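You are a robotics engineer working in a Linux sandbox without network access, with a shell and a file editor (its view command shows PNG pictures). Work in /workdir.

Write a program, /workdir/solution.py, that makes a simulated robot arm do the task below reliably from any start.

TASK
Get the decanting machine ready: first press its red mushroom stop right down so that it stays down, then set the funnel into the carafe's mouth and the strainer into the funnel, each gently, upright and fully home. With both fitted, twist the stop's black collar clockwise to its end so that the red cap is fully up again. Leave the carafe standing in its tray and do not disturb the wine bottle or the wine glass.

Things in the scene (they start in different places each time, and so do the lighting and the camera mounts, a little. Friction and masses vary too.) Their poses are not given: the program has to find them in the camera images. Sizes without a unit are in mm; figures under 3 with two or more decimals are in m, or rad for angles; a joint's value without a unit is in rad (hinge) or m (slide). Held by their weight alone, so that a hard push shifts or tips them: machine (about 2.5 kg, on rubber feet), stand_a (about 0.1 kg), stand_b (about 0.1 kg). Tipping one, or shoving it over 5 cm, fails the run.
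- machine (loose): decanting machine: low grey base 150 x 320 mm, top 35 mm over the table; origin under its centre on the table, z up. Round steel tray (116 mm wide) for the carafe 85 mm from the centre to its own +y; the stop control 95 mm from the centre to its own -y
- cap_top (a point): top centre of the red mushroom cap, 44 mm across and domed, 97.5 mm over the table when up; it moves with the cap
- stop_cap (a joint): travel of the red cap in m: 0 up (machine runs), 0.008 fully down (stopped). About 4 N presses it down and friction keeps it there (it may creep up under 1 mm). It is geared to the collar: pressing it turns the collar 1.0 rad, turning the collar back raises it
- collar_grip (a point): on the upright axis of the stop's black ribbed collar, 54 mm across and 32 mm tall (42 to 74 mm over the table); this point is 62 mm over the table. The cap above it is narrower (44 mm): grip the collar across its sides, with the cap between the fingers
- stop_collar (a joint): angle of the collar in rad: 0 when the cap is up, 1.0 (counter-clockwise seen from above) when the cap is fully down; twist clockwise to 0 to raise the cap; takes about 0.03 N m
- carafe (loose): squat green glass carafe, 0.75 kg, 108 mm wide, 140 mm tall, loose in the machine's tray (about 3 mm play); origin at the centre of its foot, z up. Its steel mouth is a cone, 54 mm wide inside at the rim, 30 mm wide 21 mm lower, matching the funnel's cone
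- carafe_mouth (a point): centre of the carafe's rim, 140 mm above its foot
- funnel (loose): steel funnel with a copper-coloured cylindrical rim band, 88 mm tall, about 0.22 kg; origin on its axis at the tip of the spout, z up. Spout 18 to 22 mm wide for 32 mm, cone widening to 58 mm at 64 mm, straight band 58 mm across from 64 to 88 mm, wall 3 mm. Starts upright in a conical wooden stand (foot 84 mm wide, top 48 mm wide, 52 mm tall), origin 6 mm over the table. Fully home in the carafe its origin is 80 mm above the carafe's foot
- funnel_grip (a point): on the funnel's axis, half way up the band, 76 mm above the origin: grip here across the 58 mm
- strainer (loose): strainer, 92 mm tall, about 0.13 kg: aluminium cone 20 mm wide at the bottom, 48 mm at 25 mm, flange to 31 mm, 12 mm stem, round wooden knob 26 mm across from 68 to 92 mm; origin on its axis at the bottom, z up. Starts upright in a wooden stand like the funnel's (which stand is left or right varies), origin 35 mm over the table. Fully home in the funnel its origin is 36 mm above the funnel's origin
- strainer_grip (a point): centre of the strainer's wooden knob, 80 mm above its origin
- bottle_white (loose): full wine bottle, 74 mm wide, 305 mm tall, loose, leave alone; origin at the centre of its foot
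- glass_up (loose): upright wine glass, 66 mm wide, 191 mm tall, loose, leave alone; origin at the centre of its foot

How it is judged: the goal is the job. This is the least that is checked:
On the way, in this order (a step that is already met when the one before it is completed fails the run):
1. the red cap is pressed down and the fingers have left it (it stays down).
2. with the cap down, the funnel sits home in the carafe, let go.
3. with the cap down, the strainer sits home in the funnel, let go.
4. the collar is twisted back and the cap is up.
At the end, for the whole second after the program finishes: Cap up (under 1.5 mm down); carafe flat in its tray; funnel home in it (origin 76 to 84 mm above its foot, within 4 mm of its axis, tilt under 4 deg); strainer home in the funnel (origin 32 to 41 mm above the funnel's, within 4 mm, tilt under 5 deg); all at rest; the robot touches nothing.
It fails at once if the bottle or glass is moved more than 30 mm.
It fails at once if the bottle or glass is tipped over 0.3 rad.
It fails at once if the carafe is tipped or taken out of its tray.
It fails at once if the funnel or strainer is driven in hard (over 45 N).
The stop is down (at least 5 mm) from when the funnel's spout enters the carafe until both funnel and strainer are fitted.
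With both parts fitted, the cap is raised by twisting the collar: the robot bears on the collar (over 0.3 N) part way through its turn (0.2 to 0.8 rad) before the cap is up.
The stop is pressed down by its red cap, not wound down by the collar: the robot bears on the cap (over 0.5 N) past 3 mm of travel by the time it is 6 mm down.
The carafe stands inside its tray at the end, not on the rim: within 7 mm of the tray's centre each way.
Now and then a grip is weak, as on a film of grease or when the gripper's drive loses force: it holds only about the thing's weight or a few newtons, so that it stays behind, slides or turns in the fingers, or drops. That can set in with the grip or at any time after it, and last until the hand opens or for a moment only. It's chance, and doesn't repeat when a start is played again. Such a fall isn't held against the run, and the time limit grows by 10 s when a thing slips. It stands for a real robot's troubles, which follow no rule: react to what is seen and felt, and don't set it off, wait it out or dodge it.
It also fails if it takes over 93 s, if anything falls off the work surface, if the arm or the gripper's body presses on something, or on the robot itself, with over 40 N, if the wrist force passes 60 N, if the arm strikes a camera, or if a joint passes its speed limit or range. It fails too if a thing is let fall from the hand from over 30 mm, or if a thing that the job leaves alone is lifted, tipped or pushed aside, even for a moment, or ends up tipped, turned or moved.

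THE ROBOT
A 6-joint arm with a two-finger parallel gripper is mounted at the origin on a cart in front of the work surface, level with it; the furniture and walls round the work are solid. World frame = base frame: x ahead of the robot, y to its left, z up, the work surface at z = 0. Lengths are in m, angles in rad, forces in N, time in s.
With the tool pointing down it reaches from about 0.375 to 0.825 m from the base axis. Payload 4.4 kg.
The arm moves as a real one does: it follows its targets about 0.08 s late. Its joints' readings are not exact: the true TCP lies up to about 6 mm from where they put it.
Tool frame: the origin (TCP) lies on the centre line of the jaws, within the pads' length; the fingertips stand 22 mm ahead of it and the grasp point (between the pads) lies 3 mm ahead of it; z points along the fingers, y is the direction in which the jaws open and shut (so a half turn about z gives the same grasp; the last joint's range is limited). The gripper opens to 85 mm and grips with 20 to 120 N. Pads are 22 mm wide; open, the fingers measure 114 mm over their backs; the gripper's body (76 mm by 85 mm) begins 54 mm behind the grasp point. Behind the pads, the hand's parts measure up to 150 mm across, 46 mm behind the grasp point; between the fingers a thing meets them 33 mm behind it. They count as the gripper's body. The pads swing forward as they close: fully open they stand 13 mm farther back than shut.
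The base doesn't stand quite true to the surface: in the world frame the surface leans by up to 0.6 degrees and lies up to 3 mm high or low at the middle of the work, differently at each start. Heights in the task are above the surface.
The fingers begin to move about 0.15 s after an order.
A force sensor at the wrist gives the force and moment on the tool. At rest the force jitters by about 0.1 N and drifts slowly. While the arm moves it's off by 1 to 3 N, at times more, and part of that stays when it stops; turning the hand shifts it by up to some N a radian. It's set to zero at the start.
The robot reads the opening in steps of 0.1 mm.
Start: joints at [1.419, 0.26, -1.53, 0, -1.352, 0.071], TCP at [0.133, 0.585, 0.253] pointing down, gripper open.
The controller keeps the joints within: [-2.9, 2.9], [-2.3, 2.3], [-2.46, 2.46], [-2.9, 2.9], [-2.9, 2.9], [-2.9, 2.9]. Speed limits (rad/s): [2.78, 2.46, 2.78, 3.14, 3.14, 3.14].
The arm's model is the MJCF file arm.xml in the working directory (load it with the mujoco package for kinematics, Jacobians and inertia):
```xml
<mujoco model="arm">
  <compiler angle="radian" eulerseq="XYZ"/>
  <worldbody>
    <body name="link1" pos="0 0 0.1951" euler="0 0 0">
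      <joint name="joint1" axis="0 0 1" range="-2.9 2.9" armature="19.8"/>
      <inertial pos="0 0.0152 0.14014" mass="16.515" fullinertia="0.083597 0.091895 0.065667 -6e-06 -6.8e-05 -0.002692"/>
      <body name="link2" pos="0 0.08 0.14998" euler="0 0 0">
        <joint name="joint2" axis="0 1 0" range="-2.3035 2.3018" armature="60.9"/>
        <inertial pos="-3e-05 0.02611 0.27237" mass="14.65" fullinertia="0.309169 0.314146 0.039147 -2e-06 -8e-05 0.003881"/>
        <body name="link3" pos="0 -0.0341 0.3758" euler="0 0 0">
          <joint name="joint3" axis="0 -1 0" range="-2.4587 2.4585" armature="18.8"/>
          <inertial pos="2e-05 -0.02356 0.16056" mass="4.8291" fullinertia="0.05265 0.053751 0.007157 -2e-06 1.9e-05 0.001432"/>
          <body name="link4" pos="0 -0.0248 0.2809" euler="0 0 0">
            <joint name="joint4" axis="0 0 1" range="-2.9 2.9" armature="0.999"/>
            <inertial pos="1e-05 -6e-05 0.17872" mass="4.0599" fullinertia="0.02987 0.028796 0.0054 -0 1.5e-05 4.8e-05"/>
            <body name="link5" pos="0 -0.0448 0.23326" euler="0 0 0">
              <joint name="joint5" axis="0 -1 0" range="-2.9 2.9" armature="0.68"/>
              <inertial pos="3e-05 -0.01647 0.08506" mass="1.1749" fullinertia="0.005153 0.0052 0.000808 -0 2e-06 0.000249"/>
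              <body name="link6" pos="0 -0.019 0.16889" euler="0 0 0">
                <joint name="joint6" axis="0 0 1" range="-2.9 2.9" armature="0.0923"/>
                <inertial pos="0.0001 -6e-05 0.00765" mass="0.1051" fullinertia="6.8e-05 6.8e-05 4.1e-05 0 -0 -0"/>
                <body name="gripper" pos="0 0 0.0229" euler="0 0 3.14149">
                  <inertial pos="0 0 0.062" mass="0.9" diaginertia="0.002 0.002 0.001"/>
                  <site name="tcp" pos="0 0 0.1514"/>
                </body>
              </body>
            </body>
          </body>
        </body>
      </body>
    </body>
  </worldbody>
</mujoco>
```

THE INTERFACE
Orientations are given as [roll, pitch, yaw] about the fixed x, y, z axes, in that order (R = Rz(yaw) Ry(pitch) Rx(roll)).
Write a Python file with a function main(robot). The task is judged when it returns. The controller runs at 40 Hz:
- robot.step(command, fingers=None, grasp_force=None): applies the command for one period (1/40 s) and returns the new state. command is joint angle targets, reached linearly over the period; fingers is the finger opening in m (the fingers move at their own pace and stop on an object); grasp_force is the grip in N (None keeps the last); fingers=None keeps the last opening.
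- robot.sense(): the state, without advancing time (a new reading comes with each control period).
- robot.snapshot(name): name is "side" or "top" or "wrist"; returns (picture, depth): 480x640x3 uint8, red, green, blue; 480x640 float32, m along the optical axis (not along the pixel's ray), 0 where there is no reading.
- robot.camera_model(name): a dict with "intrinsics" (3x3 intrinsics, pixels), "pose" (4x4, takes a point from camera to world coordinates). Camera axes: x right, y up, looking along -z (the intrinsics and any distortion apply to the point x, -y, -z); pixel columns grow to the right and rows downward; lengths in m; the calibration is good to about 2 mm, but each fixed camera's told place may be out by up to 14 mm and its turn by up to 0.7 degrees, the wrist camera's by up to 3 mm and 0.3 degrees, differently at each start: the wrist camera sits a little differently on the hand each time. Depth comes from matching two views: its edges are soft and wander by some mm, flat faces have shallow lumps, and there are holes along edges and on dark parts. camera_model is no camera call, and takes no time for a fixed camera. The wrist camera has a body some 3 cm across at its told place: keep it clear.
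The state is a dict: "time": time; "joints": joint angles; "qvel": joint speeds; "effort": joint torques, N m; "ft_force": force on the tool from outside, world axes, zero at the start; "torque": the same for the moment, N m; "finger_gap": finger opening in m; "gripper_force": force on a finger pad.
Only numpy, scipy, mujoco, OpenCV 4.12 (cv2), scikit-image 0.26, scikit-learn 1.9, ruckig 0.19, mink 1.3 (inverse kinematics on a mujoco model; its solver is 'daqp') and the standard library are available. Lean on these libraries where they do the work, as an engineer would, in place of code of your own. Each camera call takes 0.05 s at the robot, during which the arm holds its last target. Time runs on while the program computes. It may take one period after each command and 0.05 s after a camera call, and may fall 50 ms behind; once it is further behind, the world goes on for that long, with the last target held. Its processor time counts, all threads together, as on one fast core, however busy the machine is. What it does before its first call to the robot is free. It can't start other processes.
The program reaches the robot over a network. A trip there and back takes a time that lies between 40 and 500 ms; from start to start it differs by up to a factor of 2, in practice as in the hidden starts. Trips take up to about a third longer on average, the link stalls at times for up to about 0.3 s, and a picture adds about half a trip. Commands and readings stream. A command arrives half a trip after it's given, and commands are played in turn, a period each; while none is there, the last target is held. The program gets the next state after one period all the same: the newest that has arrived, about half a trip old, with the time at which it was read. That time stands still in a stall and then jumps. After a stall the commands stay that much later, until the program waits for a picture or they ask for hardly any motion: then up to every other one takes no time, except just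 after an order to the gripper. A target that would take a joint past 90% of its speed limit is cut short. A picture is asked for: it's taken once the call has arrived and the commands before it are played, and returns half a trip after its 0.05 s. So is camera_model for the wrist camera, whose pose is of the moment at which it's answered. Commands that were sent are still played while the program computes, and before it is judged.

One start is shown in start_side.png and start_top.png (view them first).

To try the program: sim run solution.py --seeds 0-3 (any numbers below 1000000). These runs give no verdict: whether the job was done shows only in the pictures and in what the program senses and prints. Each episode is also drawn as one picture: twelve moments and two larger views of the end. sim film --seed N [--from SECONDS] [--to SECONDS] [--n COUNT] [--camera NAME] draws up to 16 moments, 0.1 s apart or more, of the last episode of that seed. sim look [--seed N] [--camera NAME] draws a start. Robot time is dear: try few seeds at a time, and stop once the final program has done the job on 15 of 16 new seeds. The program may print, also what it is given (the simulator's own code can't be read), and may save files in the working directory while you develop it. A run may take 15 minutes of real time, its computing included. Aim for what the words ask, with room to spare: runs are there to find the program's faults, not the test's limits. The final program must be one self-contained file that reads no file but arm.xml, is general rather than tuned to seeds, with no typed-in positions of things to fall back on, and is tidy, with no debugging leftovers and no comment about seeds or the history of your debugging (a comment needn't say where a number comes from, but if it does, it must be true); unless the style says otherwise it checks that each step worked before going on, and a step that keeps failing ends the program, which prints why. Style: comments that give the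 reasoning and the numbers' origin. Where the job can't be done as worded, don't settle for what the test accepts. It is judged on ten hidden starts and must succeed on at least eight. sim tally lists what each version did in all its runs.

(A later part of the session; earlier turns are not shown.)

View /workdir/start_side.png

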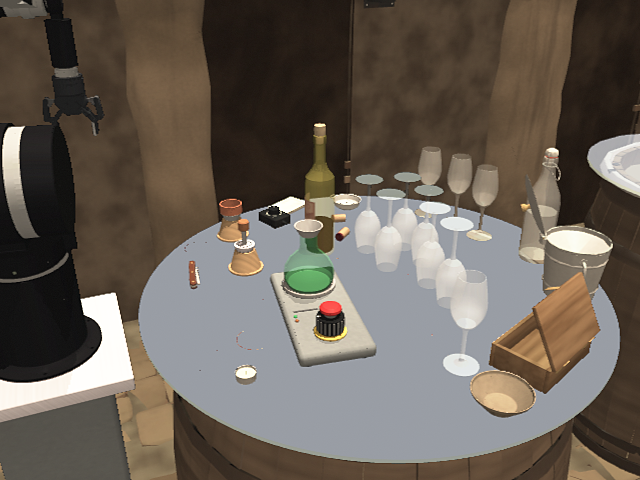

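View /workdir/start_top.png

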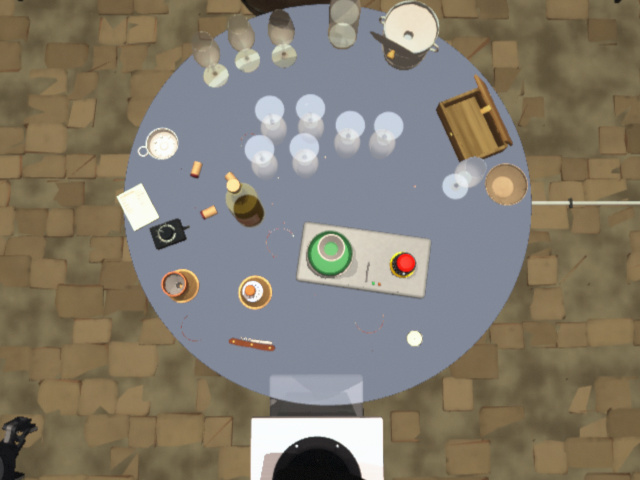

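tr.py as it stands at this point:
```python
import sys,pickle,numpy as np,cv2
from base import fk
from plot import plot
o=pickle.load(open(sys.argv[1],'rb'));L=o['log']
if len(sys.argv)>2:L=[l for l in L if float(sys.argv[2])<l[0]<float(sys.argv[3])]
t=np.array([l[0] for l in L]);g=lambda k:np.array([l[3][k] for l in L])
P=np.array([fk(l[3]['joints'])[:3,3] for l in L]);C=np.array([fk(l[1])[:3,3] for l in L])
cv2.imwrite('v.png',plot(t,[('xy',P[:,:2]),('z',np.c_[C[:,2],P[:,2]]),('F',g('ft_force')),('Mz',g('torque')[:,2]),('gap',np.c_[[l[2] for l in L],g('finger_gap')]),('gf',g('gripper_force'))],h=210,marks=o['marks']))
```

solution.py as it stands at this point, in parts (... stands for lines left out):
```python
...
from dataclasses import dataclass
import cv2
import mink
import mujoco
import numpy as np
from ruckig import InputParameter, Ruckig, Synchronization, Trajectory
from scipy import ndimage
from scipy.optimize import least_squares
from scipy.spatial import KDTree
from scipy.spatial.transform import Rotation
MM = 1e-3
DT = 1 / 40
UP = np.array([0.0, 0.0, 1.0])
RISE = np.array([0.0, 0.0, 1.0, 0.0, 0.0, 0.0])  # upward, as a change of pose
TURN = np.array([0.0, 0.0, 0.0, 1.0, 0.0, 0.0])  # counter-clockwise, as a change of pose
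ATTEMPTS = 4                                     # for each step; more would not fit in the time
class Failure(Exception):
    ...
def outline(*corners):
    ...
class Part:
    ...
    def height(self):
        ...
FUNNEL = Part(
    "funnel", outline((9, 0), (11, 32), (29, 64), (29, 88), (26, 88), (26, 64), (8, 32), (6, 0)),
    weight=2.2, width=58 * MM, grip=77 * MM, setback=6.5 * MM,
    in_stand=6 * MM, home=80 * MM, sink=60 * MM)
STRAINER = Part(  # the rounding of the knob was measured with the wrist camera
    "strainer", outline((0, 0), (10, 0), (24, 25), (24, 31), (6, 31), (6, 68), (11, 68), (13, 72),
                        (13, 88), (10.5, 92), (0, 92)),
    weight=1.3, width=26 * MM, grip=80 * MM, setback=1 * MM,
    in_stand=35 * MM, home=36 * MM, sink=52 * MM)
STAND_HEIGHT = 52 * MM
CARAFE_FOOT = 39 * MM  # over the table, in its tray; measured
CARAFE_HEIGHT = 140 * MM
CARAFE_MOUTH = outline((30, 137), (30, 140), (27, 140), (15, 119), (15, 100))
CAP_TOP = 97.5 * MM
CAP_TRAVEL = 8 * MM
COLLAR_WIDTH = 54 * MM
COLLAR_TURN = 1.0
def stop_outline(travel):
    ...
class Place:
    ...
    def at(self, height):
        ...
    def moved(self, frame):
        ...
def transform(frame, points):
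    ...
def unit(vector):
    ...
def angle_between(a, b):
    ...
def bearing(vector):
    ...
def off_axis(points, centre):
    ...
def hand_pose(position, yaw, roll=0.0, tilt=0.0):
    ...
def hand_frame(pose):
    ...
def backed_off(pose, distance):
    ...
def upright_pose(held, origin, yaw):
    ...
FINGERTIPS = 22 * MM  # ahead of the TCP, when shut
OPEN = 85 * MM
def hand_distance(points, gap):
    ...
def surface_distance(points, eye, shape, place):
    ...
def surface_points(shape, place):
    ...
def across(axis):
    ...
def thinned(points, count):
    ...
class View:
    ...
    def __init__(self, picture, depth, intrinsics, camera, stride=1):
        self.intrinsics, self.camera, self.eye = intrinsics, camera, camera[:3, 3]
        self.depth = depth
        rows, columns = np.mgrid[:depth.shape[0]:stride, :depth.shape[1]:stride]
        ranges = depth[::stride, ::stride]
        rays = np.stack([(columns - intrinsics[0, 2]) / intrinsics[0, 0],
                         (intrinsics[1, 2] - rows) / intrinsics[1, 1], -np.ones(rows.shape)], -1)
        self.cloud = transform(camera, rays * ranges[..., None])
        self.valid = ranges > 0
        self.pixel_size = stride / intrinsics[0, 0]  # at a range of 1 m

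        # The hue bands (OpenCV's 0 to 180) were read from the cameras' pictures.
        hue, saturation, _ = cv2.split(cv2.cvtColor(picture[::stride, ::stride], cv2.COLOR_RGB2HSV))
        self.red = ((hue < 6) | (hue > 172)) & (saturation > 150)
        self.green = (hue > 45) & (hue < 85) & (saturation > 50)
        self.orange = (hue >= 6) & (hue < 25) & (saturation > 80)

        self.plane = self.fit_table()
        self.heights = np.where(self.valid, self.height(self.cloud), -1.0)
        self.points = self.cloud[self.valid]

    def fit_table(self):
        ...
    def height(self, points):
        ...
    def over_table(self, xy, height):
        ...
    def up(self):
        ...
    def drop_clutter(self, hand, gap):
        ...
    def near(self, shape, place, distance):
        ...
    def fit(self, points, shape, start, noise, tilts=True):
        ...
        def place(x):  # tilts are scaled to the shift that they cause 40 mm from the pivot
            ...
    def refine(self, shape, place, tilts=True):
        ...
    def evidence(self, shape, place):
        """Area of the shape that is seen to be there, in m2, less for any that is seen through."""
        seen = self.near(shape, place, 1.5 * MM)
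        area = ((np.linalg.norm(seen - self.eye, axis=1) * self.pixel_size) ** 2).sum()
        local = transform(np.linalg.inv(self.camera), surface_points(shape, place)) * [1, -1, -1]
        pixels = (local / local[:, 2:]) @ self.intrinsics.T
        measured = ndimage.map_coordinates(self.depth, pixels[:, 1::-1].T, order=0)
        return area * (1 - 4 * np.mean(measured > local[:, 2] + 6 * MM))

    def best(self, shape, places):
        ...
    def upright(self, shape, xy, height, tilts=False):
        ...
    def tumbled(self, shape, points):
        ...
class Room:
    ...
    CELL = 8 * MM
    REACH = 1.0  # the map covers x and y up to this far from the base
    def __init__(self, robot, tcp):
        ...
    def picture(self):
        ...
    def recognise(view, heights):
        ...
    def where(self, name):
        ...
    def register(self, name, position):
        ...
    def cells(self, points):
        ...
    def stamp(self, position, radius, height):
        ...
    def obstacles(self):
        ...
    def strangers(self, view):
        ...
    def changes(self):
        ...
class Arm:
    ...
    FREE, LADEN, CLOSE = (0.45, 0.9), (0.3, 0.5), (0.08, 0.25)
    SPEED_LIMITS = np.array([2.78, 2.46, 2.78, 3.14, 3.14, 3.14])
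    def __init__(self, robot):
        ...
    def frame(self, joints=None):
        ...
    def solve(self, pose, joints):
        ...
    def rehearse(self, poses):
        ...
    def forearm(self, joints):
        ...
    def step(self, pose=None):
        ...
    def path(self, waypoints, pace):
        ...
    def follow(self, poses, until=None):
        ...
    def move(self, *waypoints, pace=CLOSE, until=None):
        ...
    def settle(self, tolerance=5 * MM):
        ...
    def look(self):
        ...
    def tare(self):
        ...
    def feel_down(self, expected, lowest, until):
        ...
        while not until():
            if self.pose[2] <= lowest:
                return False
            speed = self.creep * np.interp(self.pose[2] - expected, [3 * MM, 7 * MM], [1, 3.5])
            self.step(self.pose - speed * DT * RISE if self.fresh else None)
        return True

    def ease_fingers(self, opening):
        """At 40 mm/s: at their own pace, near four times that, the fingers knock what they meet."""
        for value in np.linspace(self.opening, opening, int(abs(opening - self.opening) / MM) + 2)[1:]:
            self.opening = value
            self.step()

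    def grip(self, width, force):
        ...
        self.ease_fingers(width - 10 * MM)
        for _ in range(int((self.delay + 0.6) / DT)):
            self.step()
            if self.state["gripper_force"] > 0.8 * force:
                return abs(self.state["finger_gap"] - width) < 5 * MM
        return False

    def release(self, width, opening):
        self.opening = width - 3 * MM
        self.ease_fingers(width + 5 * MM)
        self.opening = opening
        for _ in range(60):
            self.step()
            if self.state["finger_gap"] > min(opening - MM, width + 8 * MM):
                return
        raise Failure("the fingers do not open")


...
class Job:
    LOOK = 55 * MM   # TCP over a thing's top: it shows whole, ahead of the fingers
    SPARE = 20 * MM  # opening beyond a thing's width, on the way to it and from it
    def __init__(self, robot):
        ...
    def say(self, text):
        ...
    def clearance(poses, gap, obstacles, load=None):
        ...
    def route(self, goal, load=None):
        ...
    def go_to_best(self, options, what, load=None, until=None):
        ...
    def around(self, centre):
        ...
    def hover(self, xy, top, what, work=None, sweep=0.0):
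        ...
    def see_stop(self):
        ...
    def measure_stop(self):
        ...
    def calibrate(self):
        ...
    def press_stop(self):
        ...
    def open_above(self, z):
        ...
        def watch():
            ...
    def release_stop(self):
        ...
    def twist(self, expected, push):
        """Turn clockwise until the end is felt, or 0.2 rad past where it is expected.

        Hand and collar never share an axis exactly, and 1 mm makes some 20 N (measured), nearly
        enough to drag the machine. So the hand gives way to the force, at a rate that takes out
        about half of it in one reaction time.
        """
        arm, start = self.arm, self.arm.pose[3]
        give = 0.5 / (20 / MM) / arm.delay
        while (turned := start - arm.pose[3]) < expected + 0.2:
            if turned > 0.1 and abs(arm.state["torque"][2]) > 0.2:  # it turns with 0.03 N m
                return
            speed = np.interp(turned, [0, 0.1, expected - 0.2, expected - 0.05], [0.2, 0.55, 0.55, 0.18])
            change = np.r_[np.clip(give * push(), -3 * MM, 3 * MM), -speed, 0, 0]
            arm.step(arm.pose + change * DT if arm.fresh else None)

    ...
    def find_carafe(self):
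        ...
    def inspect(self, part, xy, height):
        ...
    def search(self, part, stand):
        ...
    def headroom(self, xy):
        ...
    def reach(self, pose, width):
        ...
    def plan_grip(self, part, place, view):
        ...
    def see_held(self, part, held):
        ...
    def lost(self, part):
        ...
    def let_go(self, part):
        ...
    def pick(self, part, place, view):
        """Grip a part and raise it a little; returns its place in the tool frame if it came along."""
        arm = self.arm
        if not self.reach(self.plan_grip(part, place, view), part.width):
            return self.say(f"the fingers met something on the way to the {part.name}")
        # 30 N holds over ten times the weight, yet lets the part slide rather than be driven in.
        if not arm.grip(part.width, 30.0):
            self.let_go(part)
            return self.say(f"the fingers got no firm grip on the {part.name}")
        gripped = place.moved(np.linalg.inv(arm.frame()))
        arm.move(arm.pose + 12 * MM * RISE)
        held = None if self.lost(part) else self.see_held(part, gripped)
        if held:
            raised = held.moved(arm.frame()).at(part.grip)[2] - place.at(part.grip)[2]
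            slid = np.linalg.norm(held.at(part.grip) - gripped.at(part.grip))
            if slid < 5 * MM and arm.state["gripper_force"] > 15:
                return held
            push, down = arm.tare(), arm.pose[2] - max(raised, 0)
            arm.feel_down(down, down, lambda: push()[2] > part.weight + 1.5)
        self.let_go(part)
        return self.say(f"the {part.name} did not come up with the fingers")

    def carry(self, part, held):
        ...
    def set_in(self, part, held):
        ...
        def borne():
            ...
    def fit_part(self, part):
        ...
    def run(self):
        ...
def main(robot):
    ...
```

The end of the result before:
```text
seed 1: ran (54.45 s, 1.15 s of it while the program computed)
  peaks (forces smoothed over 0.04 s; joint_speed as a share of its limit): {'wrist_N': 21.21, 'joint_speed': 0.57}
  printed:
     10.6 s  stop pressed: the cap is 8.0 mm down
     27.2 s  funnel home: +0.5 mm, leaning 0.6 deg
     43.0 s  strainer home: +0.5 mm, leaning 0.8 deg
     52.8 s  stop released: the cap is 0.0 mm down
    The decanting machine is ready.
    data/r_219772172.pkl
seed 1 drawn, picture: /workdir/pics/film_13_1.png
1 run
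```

```bash
cd /workdir; python tr.py data/r_219772172.pkl
```

View /workdir/v.png

View /workdir/pics/film_13_1.png

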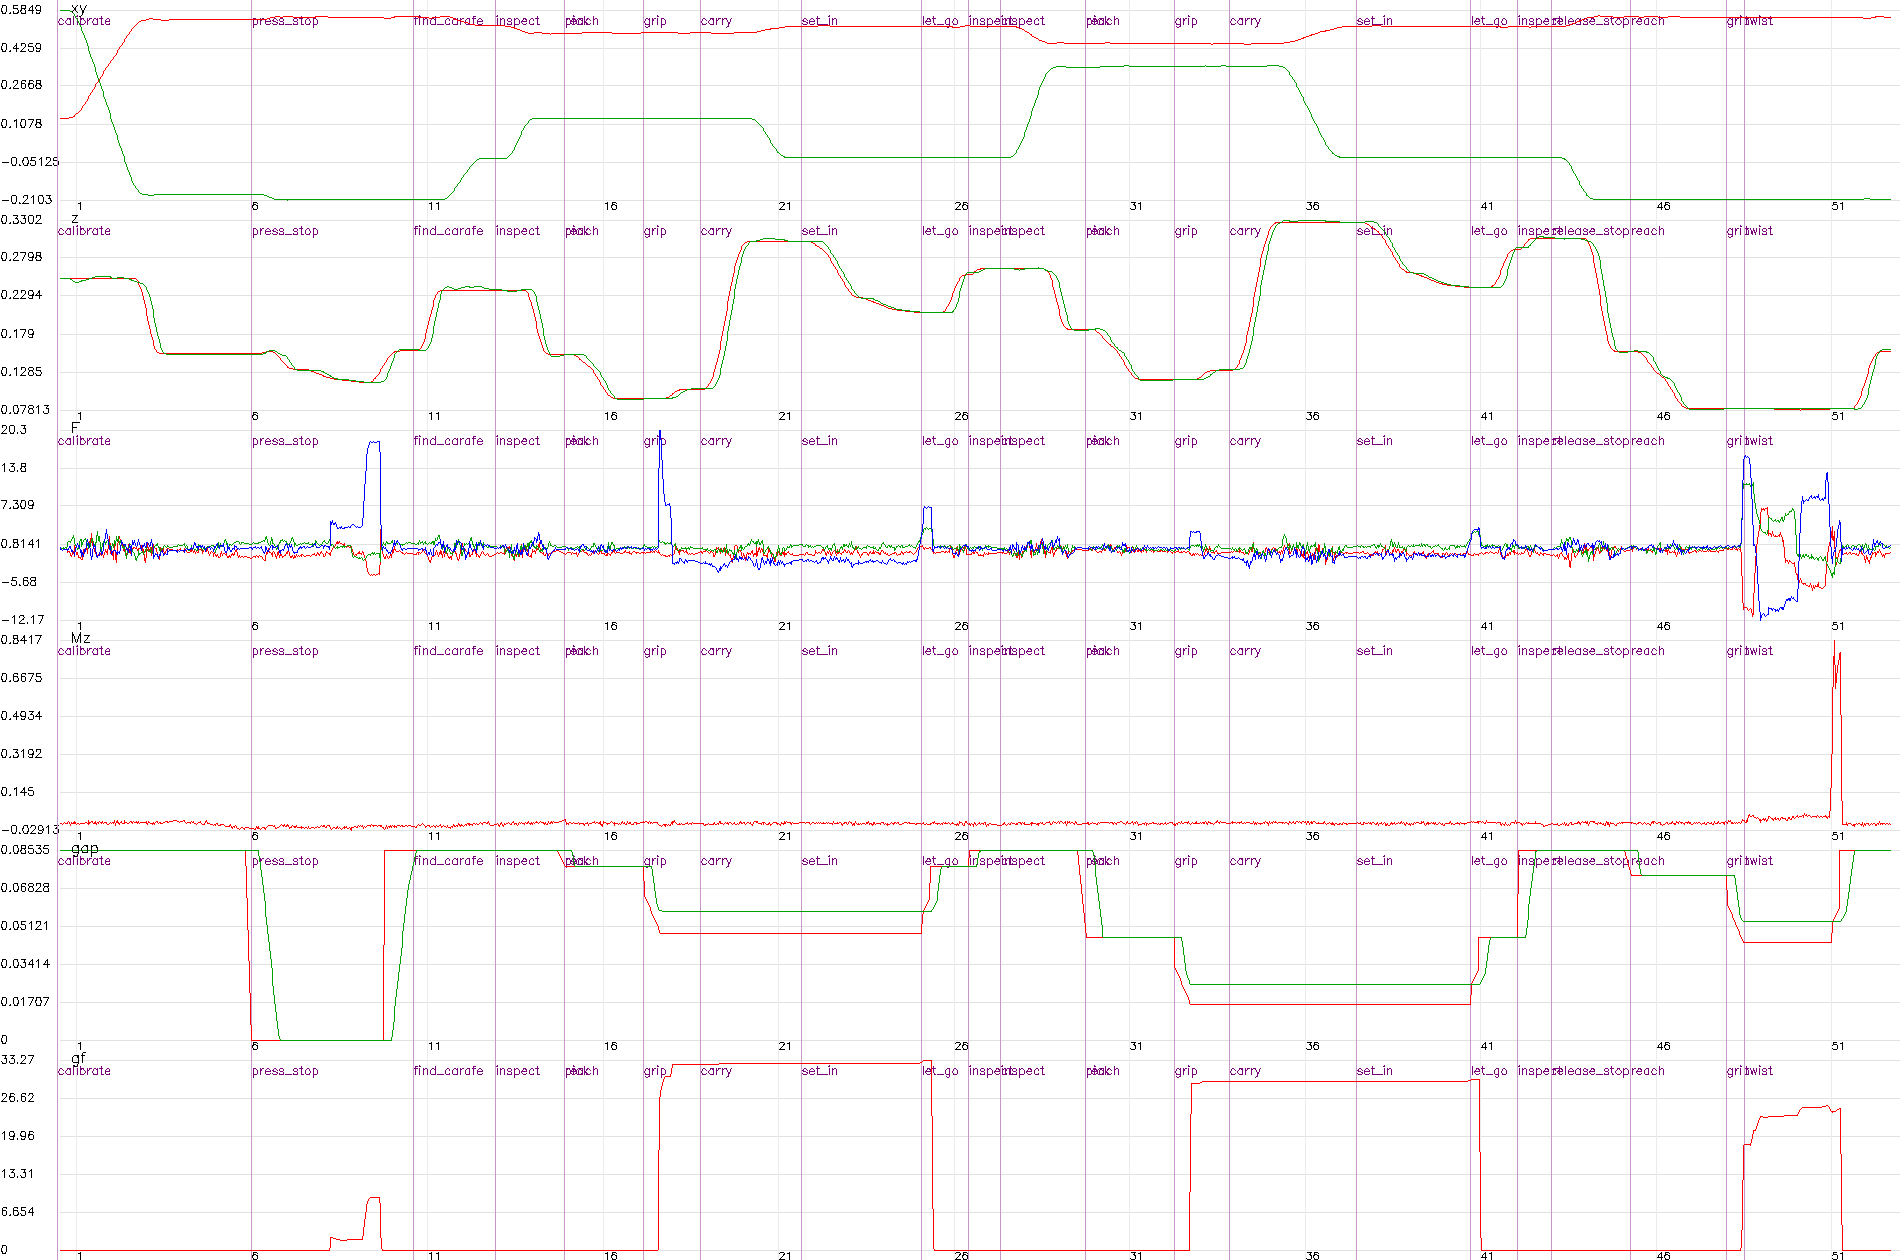

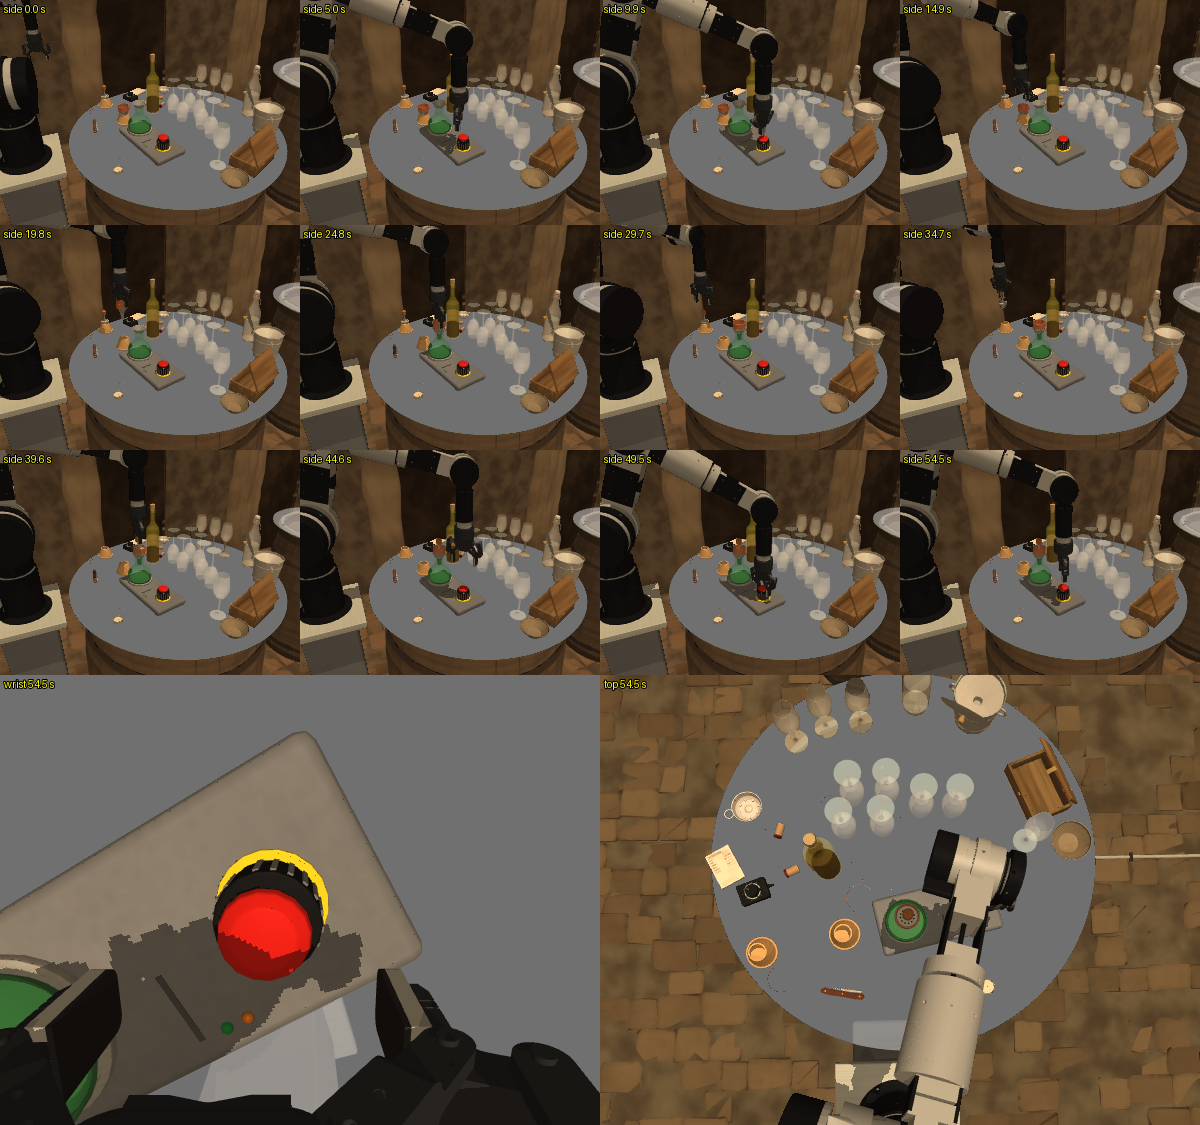

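```bash
cd /workdir; python - <<'E'
s=open('solution.py').read()
old=s[s.index("    def ease_fingers"):s.index("    def release(self")]
new='''    def ease_fingers(self, opening, drift=0.0):
        """At 40 mm/s: at their own pace, near four times that, the fingers knock what they meet.
        Meanwhile the hand draws back by drift."""
        periods = int(abs(opening - self.opening) / MM) + 1
        for value in np.linspace(self.opening, opening, periods + 1)[1:]:
            self.opening = value
            self.step(backed_off(self.pose, drift / periods))

    def grip(self, width, force, drift=0.0):
        """Close on something of a known width; returns whether the fingers have it firmly."""
        self.grip_force = force
        self.opening = min(self.opening, width + 8 * MM)
        self.ease_fingers(width - 10 * MM, drift)
        for _ in range(int((self.delay + 0.6) / DT)):
            self.step()
            if self.state["gripper_force"] > 0.8 * force:
                return abs(self.state["finger_gap"] - width) < 5 * MM
        return False

'''
s=s.replace(old,new)
s=s.replace('''        if not arm.grip(part.width, 30.0):''','''        # The pads swing forward as they squeeze; drawing back keeps them from ramming it down.
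        if not arm.grip(part.width, 30.0, drift=1.5 * MM):''')
s=s.replace("np.r_[np.clip(give * push(), -3 * MM, 3 * MM), -speed, 0, 0]","np.r_[np.clip(give * push()[:2], -3 * MM, 3 * MM), 0, -speed, 0, 0]")
s=s.replace("gives way to the force,","gives way sideways,")
open('solution.py','w').write(s)
E
cat solution.py wrap.py > dev.py; sim run dev.py --seeds 10-17
```

```text
seed 10: ran (13.78 s, 0.24 s of it while the program computed)
  peaks (forces smoothed over 0.04 s; joint_speed as a share of its limit): {'wrist_N': 22.15, 'joint_speed': 0.48}
  printed:
     10.0 s  stop pressed: the cap is 8.1 mm down
    Stopped: the wrist camera does not see the carafe's mouth.
    data/r_219872982.pkl
seed 11: ran (13.79 s, 0.21 s of it while the program computed)
  peaks (forces smoothed over 0.04 s; joint_speed as a share of its limit): {'wrist_N': 24.2, 'joint_speed': 0.51}
  printed:
     10.1 s  stop pressed: the cap is 8.1 mm down
    Stopped: the wrist camera does not see the carafe's mouth.
    data/r_219875551.pkl
seed 12: ran (14.04 s, 0.34 s of it while the program computed)
  peaks (forces smoothed over 0.04 s; joint_speed as a share of its limit): {'wrist_N': 22.55, 'joint_speed': 0.49}
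  printed:
     10.4 s  stop pressed: the cap is 8.1 mm down
    Stopped: the wrist camera does not see the carafe's mouth.
    data/r_219871410.pkl
seed 13: ran (14.57 s, 0.35 s of it while the program computed)
  peaks (forces smoothed over 0.04 s; joint_speed as a share of its limit): {'wrist_N': 19.01, 'joint_speed': 0.47}
  printed:
     10.7 s  stop pressed: the cap is 8.0 mm down
    Stopped: the wrist camera does not see the carafe's mouth.
    data/r_219871577.pkl
seed 14: ran (55.83 s, 1.1 s of it while the program computed)
  peaks (forces smoothed over 0.04 s; joint_speed as a share of its limit): {'wrist_N': 17.9, 'joint_speed': 0.51}
  printed:
     10.7 s  stop pressed: the cap is 8.0 mm down
     28.1 s  funnel home: +0.7 mm, leaning 1.2 deg
     44.2 s  strainer home: +0.2 mm, leaning 0.8 deg
     54.4 s  stop released: the cap is 0.1 mm down
    The decanting machine is ready.
    data/r_220083596.pkl
seed 15: ran (14.4 s, 0.41 s of it while the program computed)
  peaks (forces smoothed over 0.04 s; joint_speed as a share of its limit): {'wrist_N': 21.75, 'joint_speed': 0.48}
  printed:
     10.7 s  stop pressed: the cap is 8.2 mm down
    Stopped: the wrist camera does not see the carafe's mouth.
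    data/r_219915557.pkl
seed 16: ran (53.4 s, 0.96 s of it while the program computed)
  peaks (forces smoothed over 0.04 s; joint_speed as a share of its limit): {'wrist_N': 18.07, 'joint_speed': 0.49}
  printed:
     10.4 s  stop pressed: the cap is 8.0 mm down
     26.9 s  funnel home: +0.4 mm, leaning 1.4 deg
     42.5 s  strainer home: +0.4 mm, leaning 0.8 deg
     52.0 s  stop released: the cap is 0.1 mm down
    The decanting machine is ready.
    data/r_220074226.pkl
seed 17: ran (14.25 s, 0.34 s of it while the program computed)
  peaks (forces smoothed over 0.04 s; joint_speed as a share of its limit): {'wrist_N': 20.1, 'joint_speed': 0.49}
  printed:
     10.6 s  stop pressed: the cap is 8.0 mm down
    Stopped: the wrist camera does not see the carafe's mouth.
    data/r_219932480.pkl
seed 10 drawn, picture: /workdir/pics/film_21_10.png
seed 11 drawn, picture: /workdir/pics/film_21_11.png
seed 12 drawn, picture: /workdir/pics/film_21_12.png
seed 13 drawn, picture: /workdir/pics/film_21_13.png
seed 14 drawn, picture: /workdir/pics/film_21_14.png
seed 15 drawn, picture: /workdir/pics/film_21_15.png
seed 16 drawn, picture: /workdir/pics/film_21_16.png
seed 17 drawn, picture: /workdir/pics/film_21_17.png
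8 run
```

```bash
cd /workdir; cat > off.py <<'E'
from solution import *
import solution as S, pickle, glob, base, sys, time
np.set_printoptions(precision=4,suppress=True,linewidth=150)
def view(p):
    H=base.fk(p['st']['joints']);v=View(p['rgb'],p['d'],p['K'],H@p['mount'],2);v.drop_clutter(H,p['st']['finger_gap']);return v,H
def ev(v,shape,place):
    seen=v.near(shape,place,1.5*MM);area=((np.linalg.norm(seen-v.eye,axis=1)*v.pixel_size)**2).sum();e=v.evidence(shape,place)
    return 'area %.1f ghost %.3f ev %.1f'%(area*1e4,(1-e/max(area,1e-9))/4,e*1e4)
E
cat > t2.py <<'E'
from off import *
for f in sorted(glob.glob('data/r_*')):
    o=pickle.load(open(f,'rb'));P=o['pics'];v,H=view(P[4])
    v.best=lambda s,p:p[0]
    pl=v.upright(CARAFE_MOUTH,H[:3,3],CARAFE_FOOT);print(f,pl.origin-H[:3,3],v.height(pl.origin),ev(v,CARAFE_MOUTH,pl))
    if len(P)>12:
        for i,part,h in ((5,FUNNEL,.006),(8,FUNNEL,.119),(9,STRAINER,.035),(12,STRAINER,.155)):
            v,H=view(P[i]);v.best=lambda s,p:p[0];pl=v.upright(part.outline,H[:3,3],h,True);print('   ',part.name,v.height(pl.origin),pl.axis-v.up,ev(v,part.outline,pl))
        for i,part in ((6,FUNNEL),(7,FUNNEL),(10,STRAINER),(11,STRAINER)):
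            v,H=view(P[i]);pl=v.refine(part.outline,Place(np.array([0,0,part.grip+part.setback]),-UP).moved(H));q=pl.moved(np.linalg.inv(H));print('    held',part.name,q.origin,q.axis,ev(v,part.outline,pl))
E
python t2.py
```

```text
data/r_219772172.pkl [-0.0032  0.0033 -0.1957] 0.03892435836454872 area 22.0 ghost 0.176 ev 6.5
    funnel 0.005496377605065128 [-0.0014  0.0002  0.    ] area 28.5 ghost 0.096 ev 17.5
    funnel 0.11943784876011371 [-0.0025 -0.0103  0.    ] area 28.2 ghost 0.087 ev 18.4
    strainer 0.03374973105585313 [ 0.0027  0.0038 -0.    ] area 13.8 ghost 0.091 ev 8.8
    strainer 0.15589685769440476 [-0.007 -0.012  0.   ] area 13.3 ghost 0.047 ev 10.8
    held funnel [-0.001  -0.0001  0.085 ] [ 0.0068 -0.001  -1.    ] area 34.1 ghost 0.058 ev 26.2
    held funnel [-0.0007 -0.0002  0.0852] [ 0.0035 -0.0001 -1.    ] area 34.1 ghost 0.042 ev 28.3
    held strainer [-0.0002 -0.0003  0.0815] [ 0.0035  0.0015 -1.    ] area 14.4 ghost 0.059 ev 11.0
    held strainer [-0.0002 -0.0003  0.0815] [ 0.0052 -0.0007 -1.    ] area 14.1 ghost 0.077 ev 9.8
data/r_219871410.pkl [-0.0054  0.0035 -0.1962] 0.038766053501282635 area 21.8 ghost 0.238 ev 1.0
data/r_219871577.pkl [-0.0016  0.0027 -0.1955] 0.038912404081055924 area 21.8 ghost 0.223 ev 2.4
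data/r_219872982.pkl [-0.0029  0.0035 -0.1948] 0.038798117529641636 area 22.1 ghost 0.223 ev 2.4
data/r_219875551.pkl [ 0.0014  0.0014 -0.1958] 0.038687926492788086 area 21.5 ghost 0.258 ev -0.7
data/r_219915557.pkl [-0.0067  0.0022 -0.1946] 0.0388529566950565 area 22.3 ghost 0.223 ev 2.4
data/r_219932480.pkl [-0.0036  0.0035 -0.194 ] 0.038708882768619654 area 22.1 ghost 0.234 ev 1.4
data/r_220074226.pkl [-0.0047  0.0005 -0.1961] 0.03888206417377058 area 22.0 ghost 0.180 ev 6.2
    funnel 0.005565202133765004 [ 0.0003 -0.0011  0.    ] area 28.3 ghost 0.100 ev 16.9
    funnel 0.11934072193656196 [-0.0068 -0.0243 -0.    ] area 28.3 ghost 0.080 ev 19.2
    strainer 0.0335739942036457 [-0.0032  0.003  -0.0001] area 13.5 ghost 0.109 ev 7.6
    strainer 0.15571100595229712 [ 0.0007 -0.0148  0.0001] area 13.0 ghost 0.080 ev 8.9
    held funnel [-0.0008 -0.0004  0.0854] [ 0.0018  0.0046 -1.    ] area 34.1 ghost 0.062 ev 25.6
    held funnel [-0.0008 -0.0001  0.0855] [ 0.0007 -0.0008 -1.    ] area 34.0 ghost 0.031 ev 29.7
    held strainer [ 0.0002 -0.0003  0.0819] [-0.001   0.0028 -1.    ] area 14.5 ghost 0.081 ev 9.8
    held strainer [0.0003 0.0001 0.0819] [-0.0013 -0.0018 -1.    ] area 14.2 ghost 0.050 ev 11.3
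data/r_220083596.pkl [ 0.     -0.0006 -0.1971] 0.03848996797441588 area 21.9 ghost 0.184 ev 5.8
    funnel 0.005530243918563707 [-0.0006  0.0061 -0.0001] area 27.9 ghost 0.118 ev 14.7
    funnel 0.11919863332101505 [ 0.02   -0.0069  0.    ] area 28.1 ghost 0.071 ev 20.1
    strainer 0.033170495149036014 [-0.0002 -0.0016  0.    ] area 13.1 ghost 0.092 ev 8.3
    strainer 0.15532014499596172 [ 0.0099 -0.0061  0.0001] area 13.1 ghost 0.067 ev 9.6
    held funnel [-0.0002 -0.      0.0853] [-0.0044  0.0022 -1.    ] area 34.5 ghost 0.071 ev 24.6
    held funnel [-0.0001 -0.0002  0.0853] [-0.0063  0.0044 -1.    ] area 34.4 ghost 0.051 ev 27.3
    held strainer [0.001  0.0008 0.0821] [-0.0107 -0.0084 -0.9999] area 14.4 ghost 0.098 ev 8.7
    held strainer [0.0008 0.0007 0.0821] [-0.0087 -0.0073 -0.9999] area 14.2 ghost 0.075 ev 10.0
```

```bash
cd /workdir; python - <<'E'
s=open('solution.py').read()
s=s.replace('''        self.depth = depth
''','''        # The nearest reading within 5 pixels (2 mm from close by), since edges wander that much.
        self.nearest = cv2.erode(np.where(depth > 0, depth, np.inf), np.ones((11, 11)))
        self.nearest[np.isinf(self.nearest)] = 0
''').replace("map_coordinates(self.depth,","map_coordinates(self.nearest,")
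open('solution.py','w').write(s)
E
python t2.py | cut -c1-150; cat solution.py wrap.py > dev.py; sim run dev.py --seeds 10-13
```

```text
data/r_219772172.pkl [-0.0032  0.0033 -0.1957] 0.03892435836454872 area 22.0 ghost 0.000 ev 22.0
    funnel 0.005496377605065128 [-0.0014  0.0002  0.    ] area 28.5 ghost 0.000 ev 28.5
    funnel 0.11943784876011371 [-0.0025 -0.0103  0.    ] area 28.2 ghost 0.000 ev 28.2
    strainer 0.03374973105585313 [ 0.0027  0.0038 -0.    ] area 13.8 ghost 0.000 ev 13.8
    strainer 0.15589685769440476 [-0.007 -0.012  0.   ] area 13.3 ghost 0.000 ev 13.3
    held funnel [-0.001  -0.0001  0.085 ] [ 0.0068 -0.001  -1.    ] area 34.1 ghost 0.000 ev 34.1
    held funnel [-0.0007 -0.0002  0.0852] [ 0.0035 -0.0001 -1.    ] area 34.1 ghost 0.000 ev 34.1
    held strainer [-0.0002 -0.0003  0.0815] [ 0.0035  0.0015 -1.    ] area 14.4 ghost 0.000 ev 14.4
    held strainer [-0.0002 -0.0003  0.0815] [ 0.0052 -0.0007 -1.    ] area 14.1 ghost 0.000 ev 14.1
data/r_219871410.pkl [-0.0054  0.0035 -0.1962] 0.038766053501282635 area 21.8 ghost 0.000 ev 21.8
data/r_219871577.pkl [-0.0016  0.0027 -0.1955] 0.038912404081055924 area 21.8 ghost 0.000 ev 21.8
data/r_219872982.pkl [-0.0029  0.0035 -0.1948] 0.038798117529641636 area 22.1 ghost 0.000 ev 22.1
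data/r_219875551.pkl [ 0.0014  0.0014 -0.1958] 0.038687926492788086 area 21.5 ghost 0.000 ev 21.5
data/r_219915557.pkl [-0.0067  0.0022 -0.1946] 0.0388529566950565 area 22.3 ghost 0.000 ev 22.3
data/r_219932480.pkl [-0.0036  0.0035 -0.194 ] 0.038708882768619654 area 22.1 ghost 0.000 ev 22.1
data/r_220074226.pkl [-0.0047  0.0005 -0.1961] 0.03888206417377058 area 22.0 ghost 0.000 ev 22.0
    funnel 0.005565202133765004 [ 0.0003 -0.0011  0.    ] area 28.3 ghost 0.000 ev 28.3
    funnel 0.11934072193656196 [-0.0068 -0.0243 -0.    ] area 28.3 ghost 0.000 ev 28.3
    strainer 0.0335739942036457 [-0.0032  0.003  -0.0001] area 13.5 ghost 0.000 ev 13.5
    strainer 0.15571100595229712 [ 0.0007 -0.0148  0.0001] area 13.0 ghost 0.000 ev 13.0
    held funnel [-0.0008 -0.0004  0.0854] [ 0.0018  0.0046 -1.    ] area 34.1 ghost 0.000 ev 34.1
    held funnel [-0.0008 -0.0001  0.0855] [ 0.0007 -0.0008 -1.    ] area 34.0 ghost 0.000 ev 34.0
    held strainer [ 0.0002 -0.0003  0.0819] [-0.001   0.0028 -1.    ] area 14.5 ghost 0.000 ev 14.5
    held strainer [0.0003 0.0001 0.0819] [-0.0013 -0.0018 -1.    ] area 14.2 ghost 0.000 ev 14.2
data/r_220083596.pkl [ 0.     -0.0006 -0.1971] 0.03848996797441588 area 21.9 ghost 0.000 ev 21.9
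    funnel 0.005530243918563707 [-0.0006  0.0061 -0.0001] area 27.9 ghost 0.000 ev 27.9
    funnel 0.11919863332101505 [ 0.02   -0.0069  0.    ] area 28.1 ghost 0.000 ev 28.1
    strainer 0.033170495149036014 [-0.0002 -0.0016  0.    ] area 13.1 ghost 0.000 ev 13.1
    strainer 0.15532014499596172 [ 0.0099 -0.0061  0.0001] area 13.1 ghost 0.000 ev 13.1
    held funnel [-0.0002 -0.      0.0853] [-0.0044  0.0022 -1.    ] area 34.5 ghost 0.000 ev 34.5
    held funnel [-0.0001 -0.0002  0.0853] [-0.0063  0.0044 -1.    ] area 34.4 ghost 0.000 ev 34.4
    held strainer [0.001  0.0008 0.0821] [-0.0107 -0.0084 -0.9999] area 14.4 ghost 0.000 ev 14.4
    held strainer [0.0008 0.0007 0.0821] [-0.0087 -0.0073 -0.9999] area 14.2 ghost 0.000 ev 14.2
seed 10: ran (54.87 s, 0.88 s of it while the program computed)
  peaks (forces smoothed over 0.04 s; joint_speed as a share of its limit): {'wrist_N': 22.37, 'joint_speed': 0.48}
  printed:
     10.1 s  stop pressed: the cap is 8.0 mm down
     27.5 s  funnel home: +0.4 mm, leaning 0.2 deg
     43.4 s  strainer home: +0.5 mm, leaning 0.8 deg
     53.4 s  stop released: the cap is 0.0 mm down
    The decanting machine is ready.
    data/r_220364066.pkl
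seed 11: ran (55.01 s, 0.78 s of it while the program computed)
  peaks (forces smoothed over 0.04 s; joint_speed as a share of its limit): {'wrist_N': 24.2, 'joint_speed': 0.53}
  printed:
     10.1 s  stop pressed: the cap is 8.1 mm down
     27.8 s  funnel home: +0.1 mm, leaning 0.7 deg
     43.7 s  strainer home: +0.2 mm, leaning 0.8 deg
     53.6 s  stop released: the cap is 0.1 mm down
    The decanting machine is ready.
    data/r_220374720.pkl
seed 12: ran (53.36 s, 0.89 s of it while the program computed)
  peaks (forces smoothed over 0.04 s; joint_speed as a share of its limit): {'wrist_N': 22.02, 'joint_speed': 0.49}
  printed:
     10.4 s  stop pressed: the cap is 8.0 mm down
     27.0 s  funnel home: +0.3 mm, leaning 0.9 deg
     42.3 s  strainer home: +0.5 mm, leaning 0.6 deg
     52.0 s  stop released: the cap is 0.0 mm down
    The decanting machine is ready.
    data/r_220352164.pkl
seed 13: ran (60.33 s, 1.13 s of it while the program computed)
  peaks (forces smoothed over 0.04 s; joint_speed as a share of its limit): {'wrist_N': 31.33, 'joint_speed': 0.47}
  printed:
     10.7 s  stop pressed: the cap is 8.0 mm down
     20.6 s  the funnel did not come up with the fingers
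     21.5 s  the funnel is at [0.518 0.178 0.01 ], leaning 0 deg
     33.9 s  funnel home: +0.7 mm, leaning 0.7 deg
     49.5 s  strainer home: +0.3 mm, leaning 0.9 deg
     58.9 s  stop released: the cap is 0.0 mm down
    The decanting machine is ready.
    data/r_220411607.pkl
seed 10 drawn, picture: /workdir/pics/film_25_10.png
seed 11 drawn, picture: /workdir/pics/film_25_11.png
seed 12 drawn, picture: /workdir/pics/film_25_12.png
seed 13 drawn, picture: /workdir/pics/film_25_13.png
4 run
```

```bash
cd /workdir; python tr.py data/r_220411607.pkl
```

View /workdir/v.png

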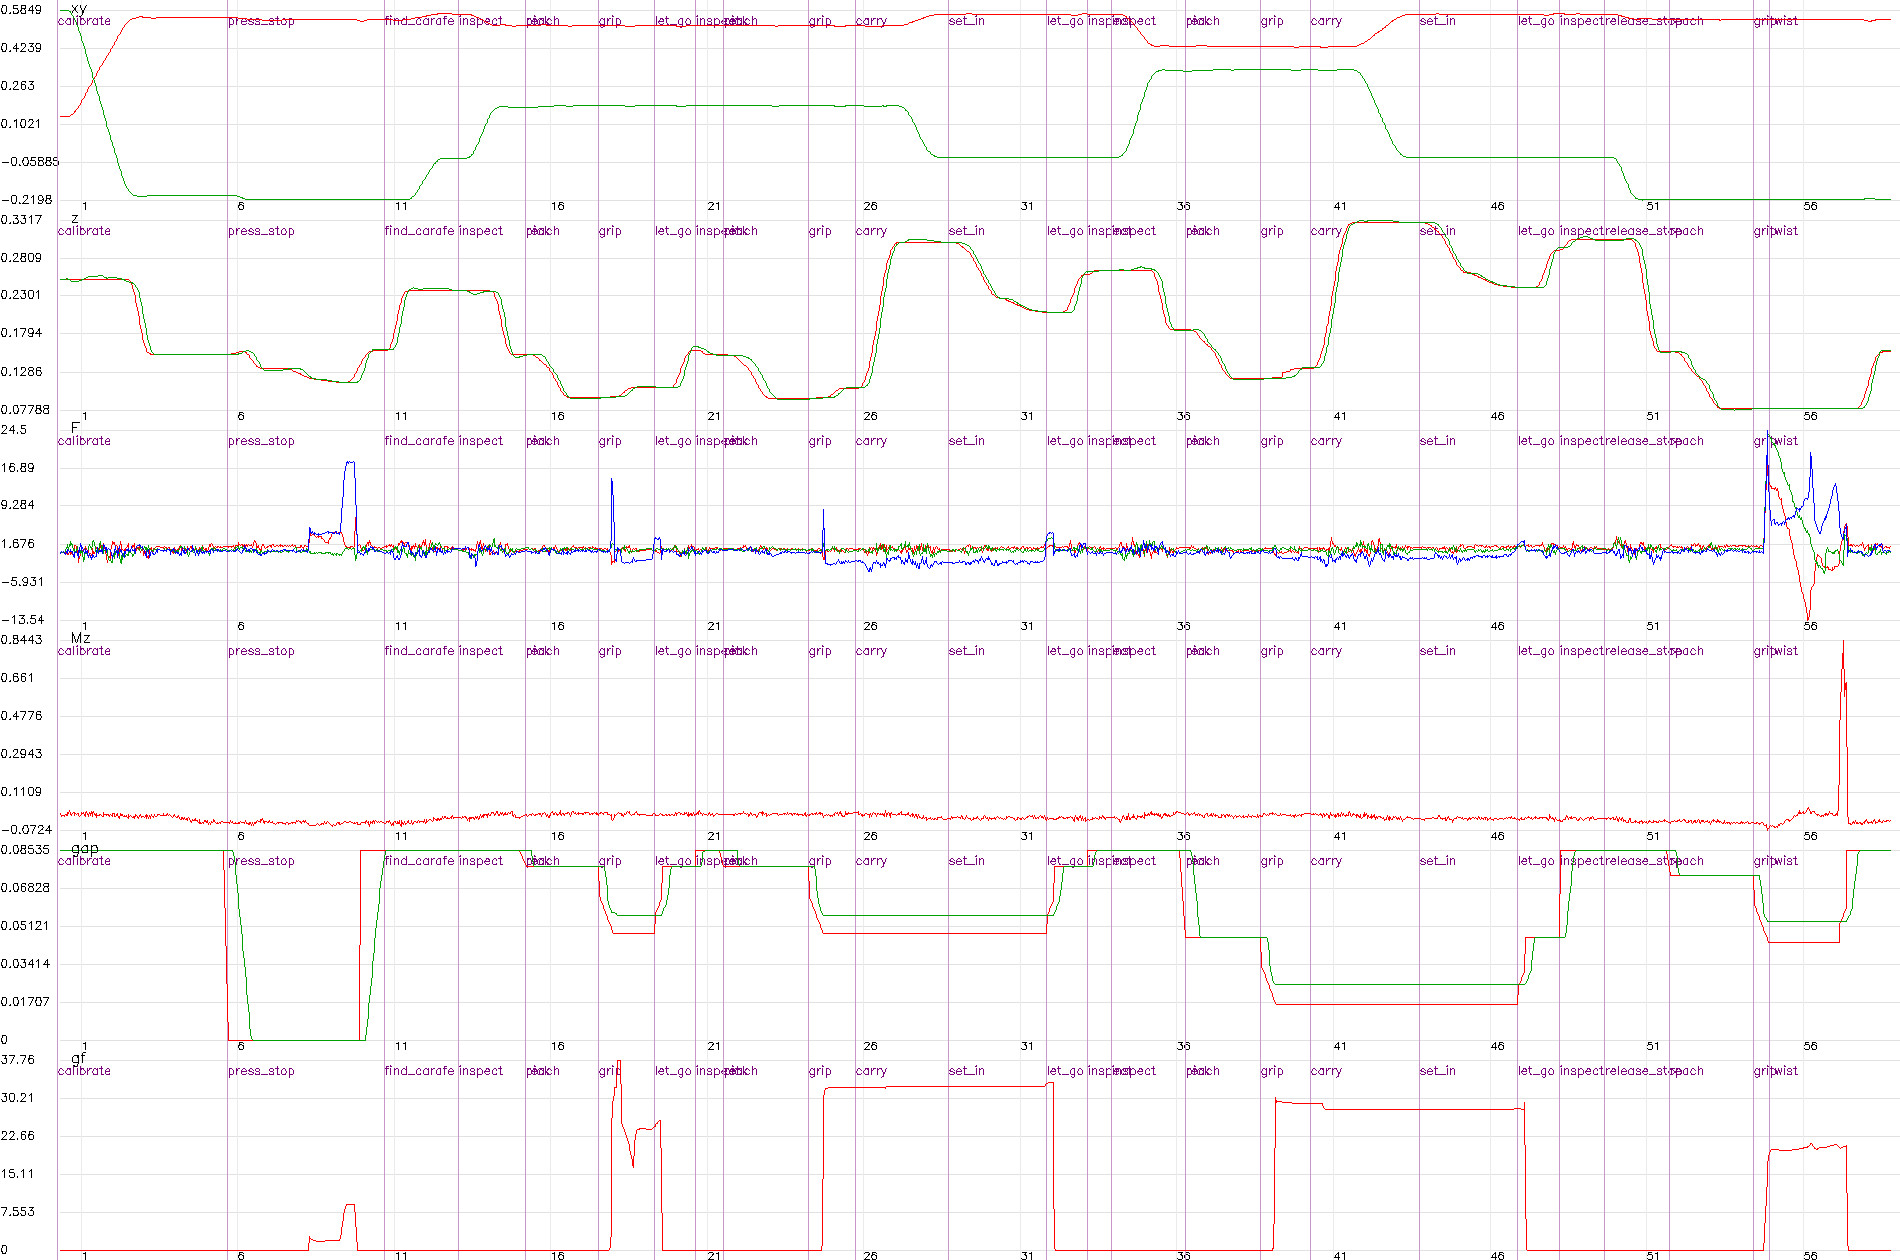

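```bash
cd /workdir; cat > t3.py <<'E'
from off import *
np.set_printoptions(precision=2)
for f in sorted(glob.glob('data/r_*'))[int(sys.argv[1]):]:
    o=pickle.load(open(f,'rb'));P=o['pics'];L=o['log'];m=o['marks']
    tw=[t for n,t in m if n=='twist']
    if not tw:continue
    t=np.array([l[0] for l in L]);i=np.searchsorted(t,tw[0]-.45);j=np.searchsorted(t,tw[0]+.15)
    H=base.fk(L[i][3]['joints']);C=base.fk(L[i][1]);R=H[:3,:3]
    F=np.array([l[3]['ft_force'] for l in L[i:]])
    v,H2=view(P[-2]);a=v.upright(stop_outline(.008),H2[:3,3],0);v2,H3=view(P[-1]);b=v2.upright(stop_outline(0),H3[:3,3],0)
    tc=[t for n,t in m if n=='set_in'][-1];v3,H4=view([p for p in P if p['st']['time']<=tc][-1]);q=v3.refine(STRAINER.outline,Place(np.array([0,0,.081]),-UP).moved(H4)).moved(np.linalg.inv(H4))
    print(f[5:],'track',R.T@(C[:3,3]-H[:3,3])*1e3,'collar',transform(np.linalg.inv(H),a.at(.065))*1e3,'F',R.T@L[j][3]['ft_force'],'maxlat %.0f'%np.linalg.norm(F[:,:2],axis=1).max(),'moved',(b.origin-a.origin)*1e3,'knob',q.at(.08)*1e3,'up',R.T@v.up*1e3)
E
python t3.py 0
```

```text
r_219772172.pkl track [ 0.15 -0.16  0.22] collar [-0.18 -0.18 11.22] F [ -0.18 -15.18 -15.44] maxlat 16 moved [-0.97  0.49 -1.29] knob [ 0.18 -0.33  1.49] up [  10.48   -1.98 -999.94]
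r_220074226.pkl track [-0.14 -0.14  0.18] collar [ 0.    0.17 11.16] F [-5.55 -7.81 -6.  ] maxlat 17 moved [-0.21  0.8  -0.78] knob [ 0.16 -0.06  1.88] up [  -6.04   -8.79 -999.94]
r_220083596.pkl track [ 0.38 -0.04  0.21] collar [ 0.11  0.26 11.21] F [  4.34   0.47 -11.8 ] maxlat 8 moved [-0.49  0.56 -0.87] knob [0.1  0.09 2.08] up [   6.75   -7.86 -999.95]
r_220352164.pkl track [-0.05  0.04  0.11] collar [ 0.12  0.46 11.13] F [ -2.47   7.44 -14.08] maxlat 8 moved [-0.45 -0.38  0.  ] knob [ 0.05 -0.07  1.9 ] up [  -4.59  -11.38 -999.92]
r_220364066.pkl track [0.03 0.06 0.14] collar [ 0.12  0.23 11.17] F [ -0.94  -5.6  -11.45] maxlat 9 moved [-0.51  0.24 -0.77] knob [-0.09  0.06  1.67] up [  -1.86   -4.07 -999.99]
r_220374720.pkl track [-0.29 -0.13  0.12] collar [ 0.08 -0.11 11.16] F [-5.51 -4.06 -6.29] maxlat 13 moved [-0.43  1.16 -1.2 ] knob [ 0.22 -0.42  1.83] up [  -9.08   -0.74 -999.96]
r_220411607.pkl track [-0.39 -0.62  0.26] collar [-0.27 -0.29 11.25] F [ -6.1  -24.15  -6.57] maxlat 31 moved [-1.11  0.79 -1.1 ] knob [ 0.02 -0.04  2.07] up [  -2.46   -7.46 -999.97]
```

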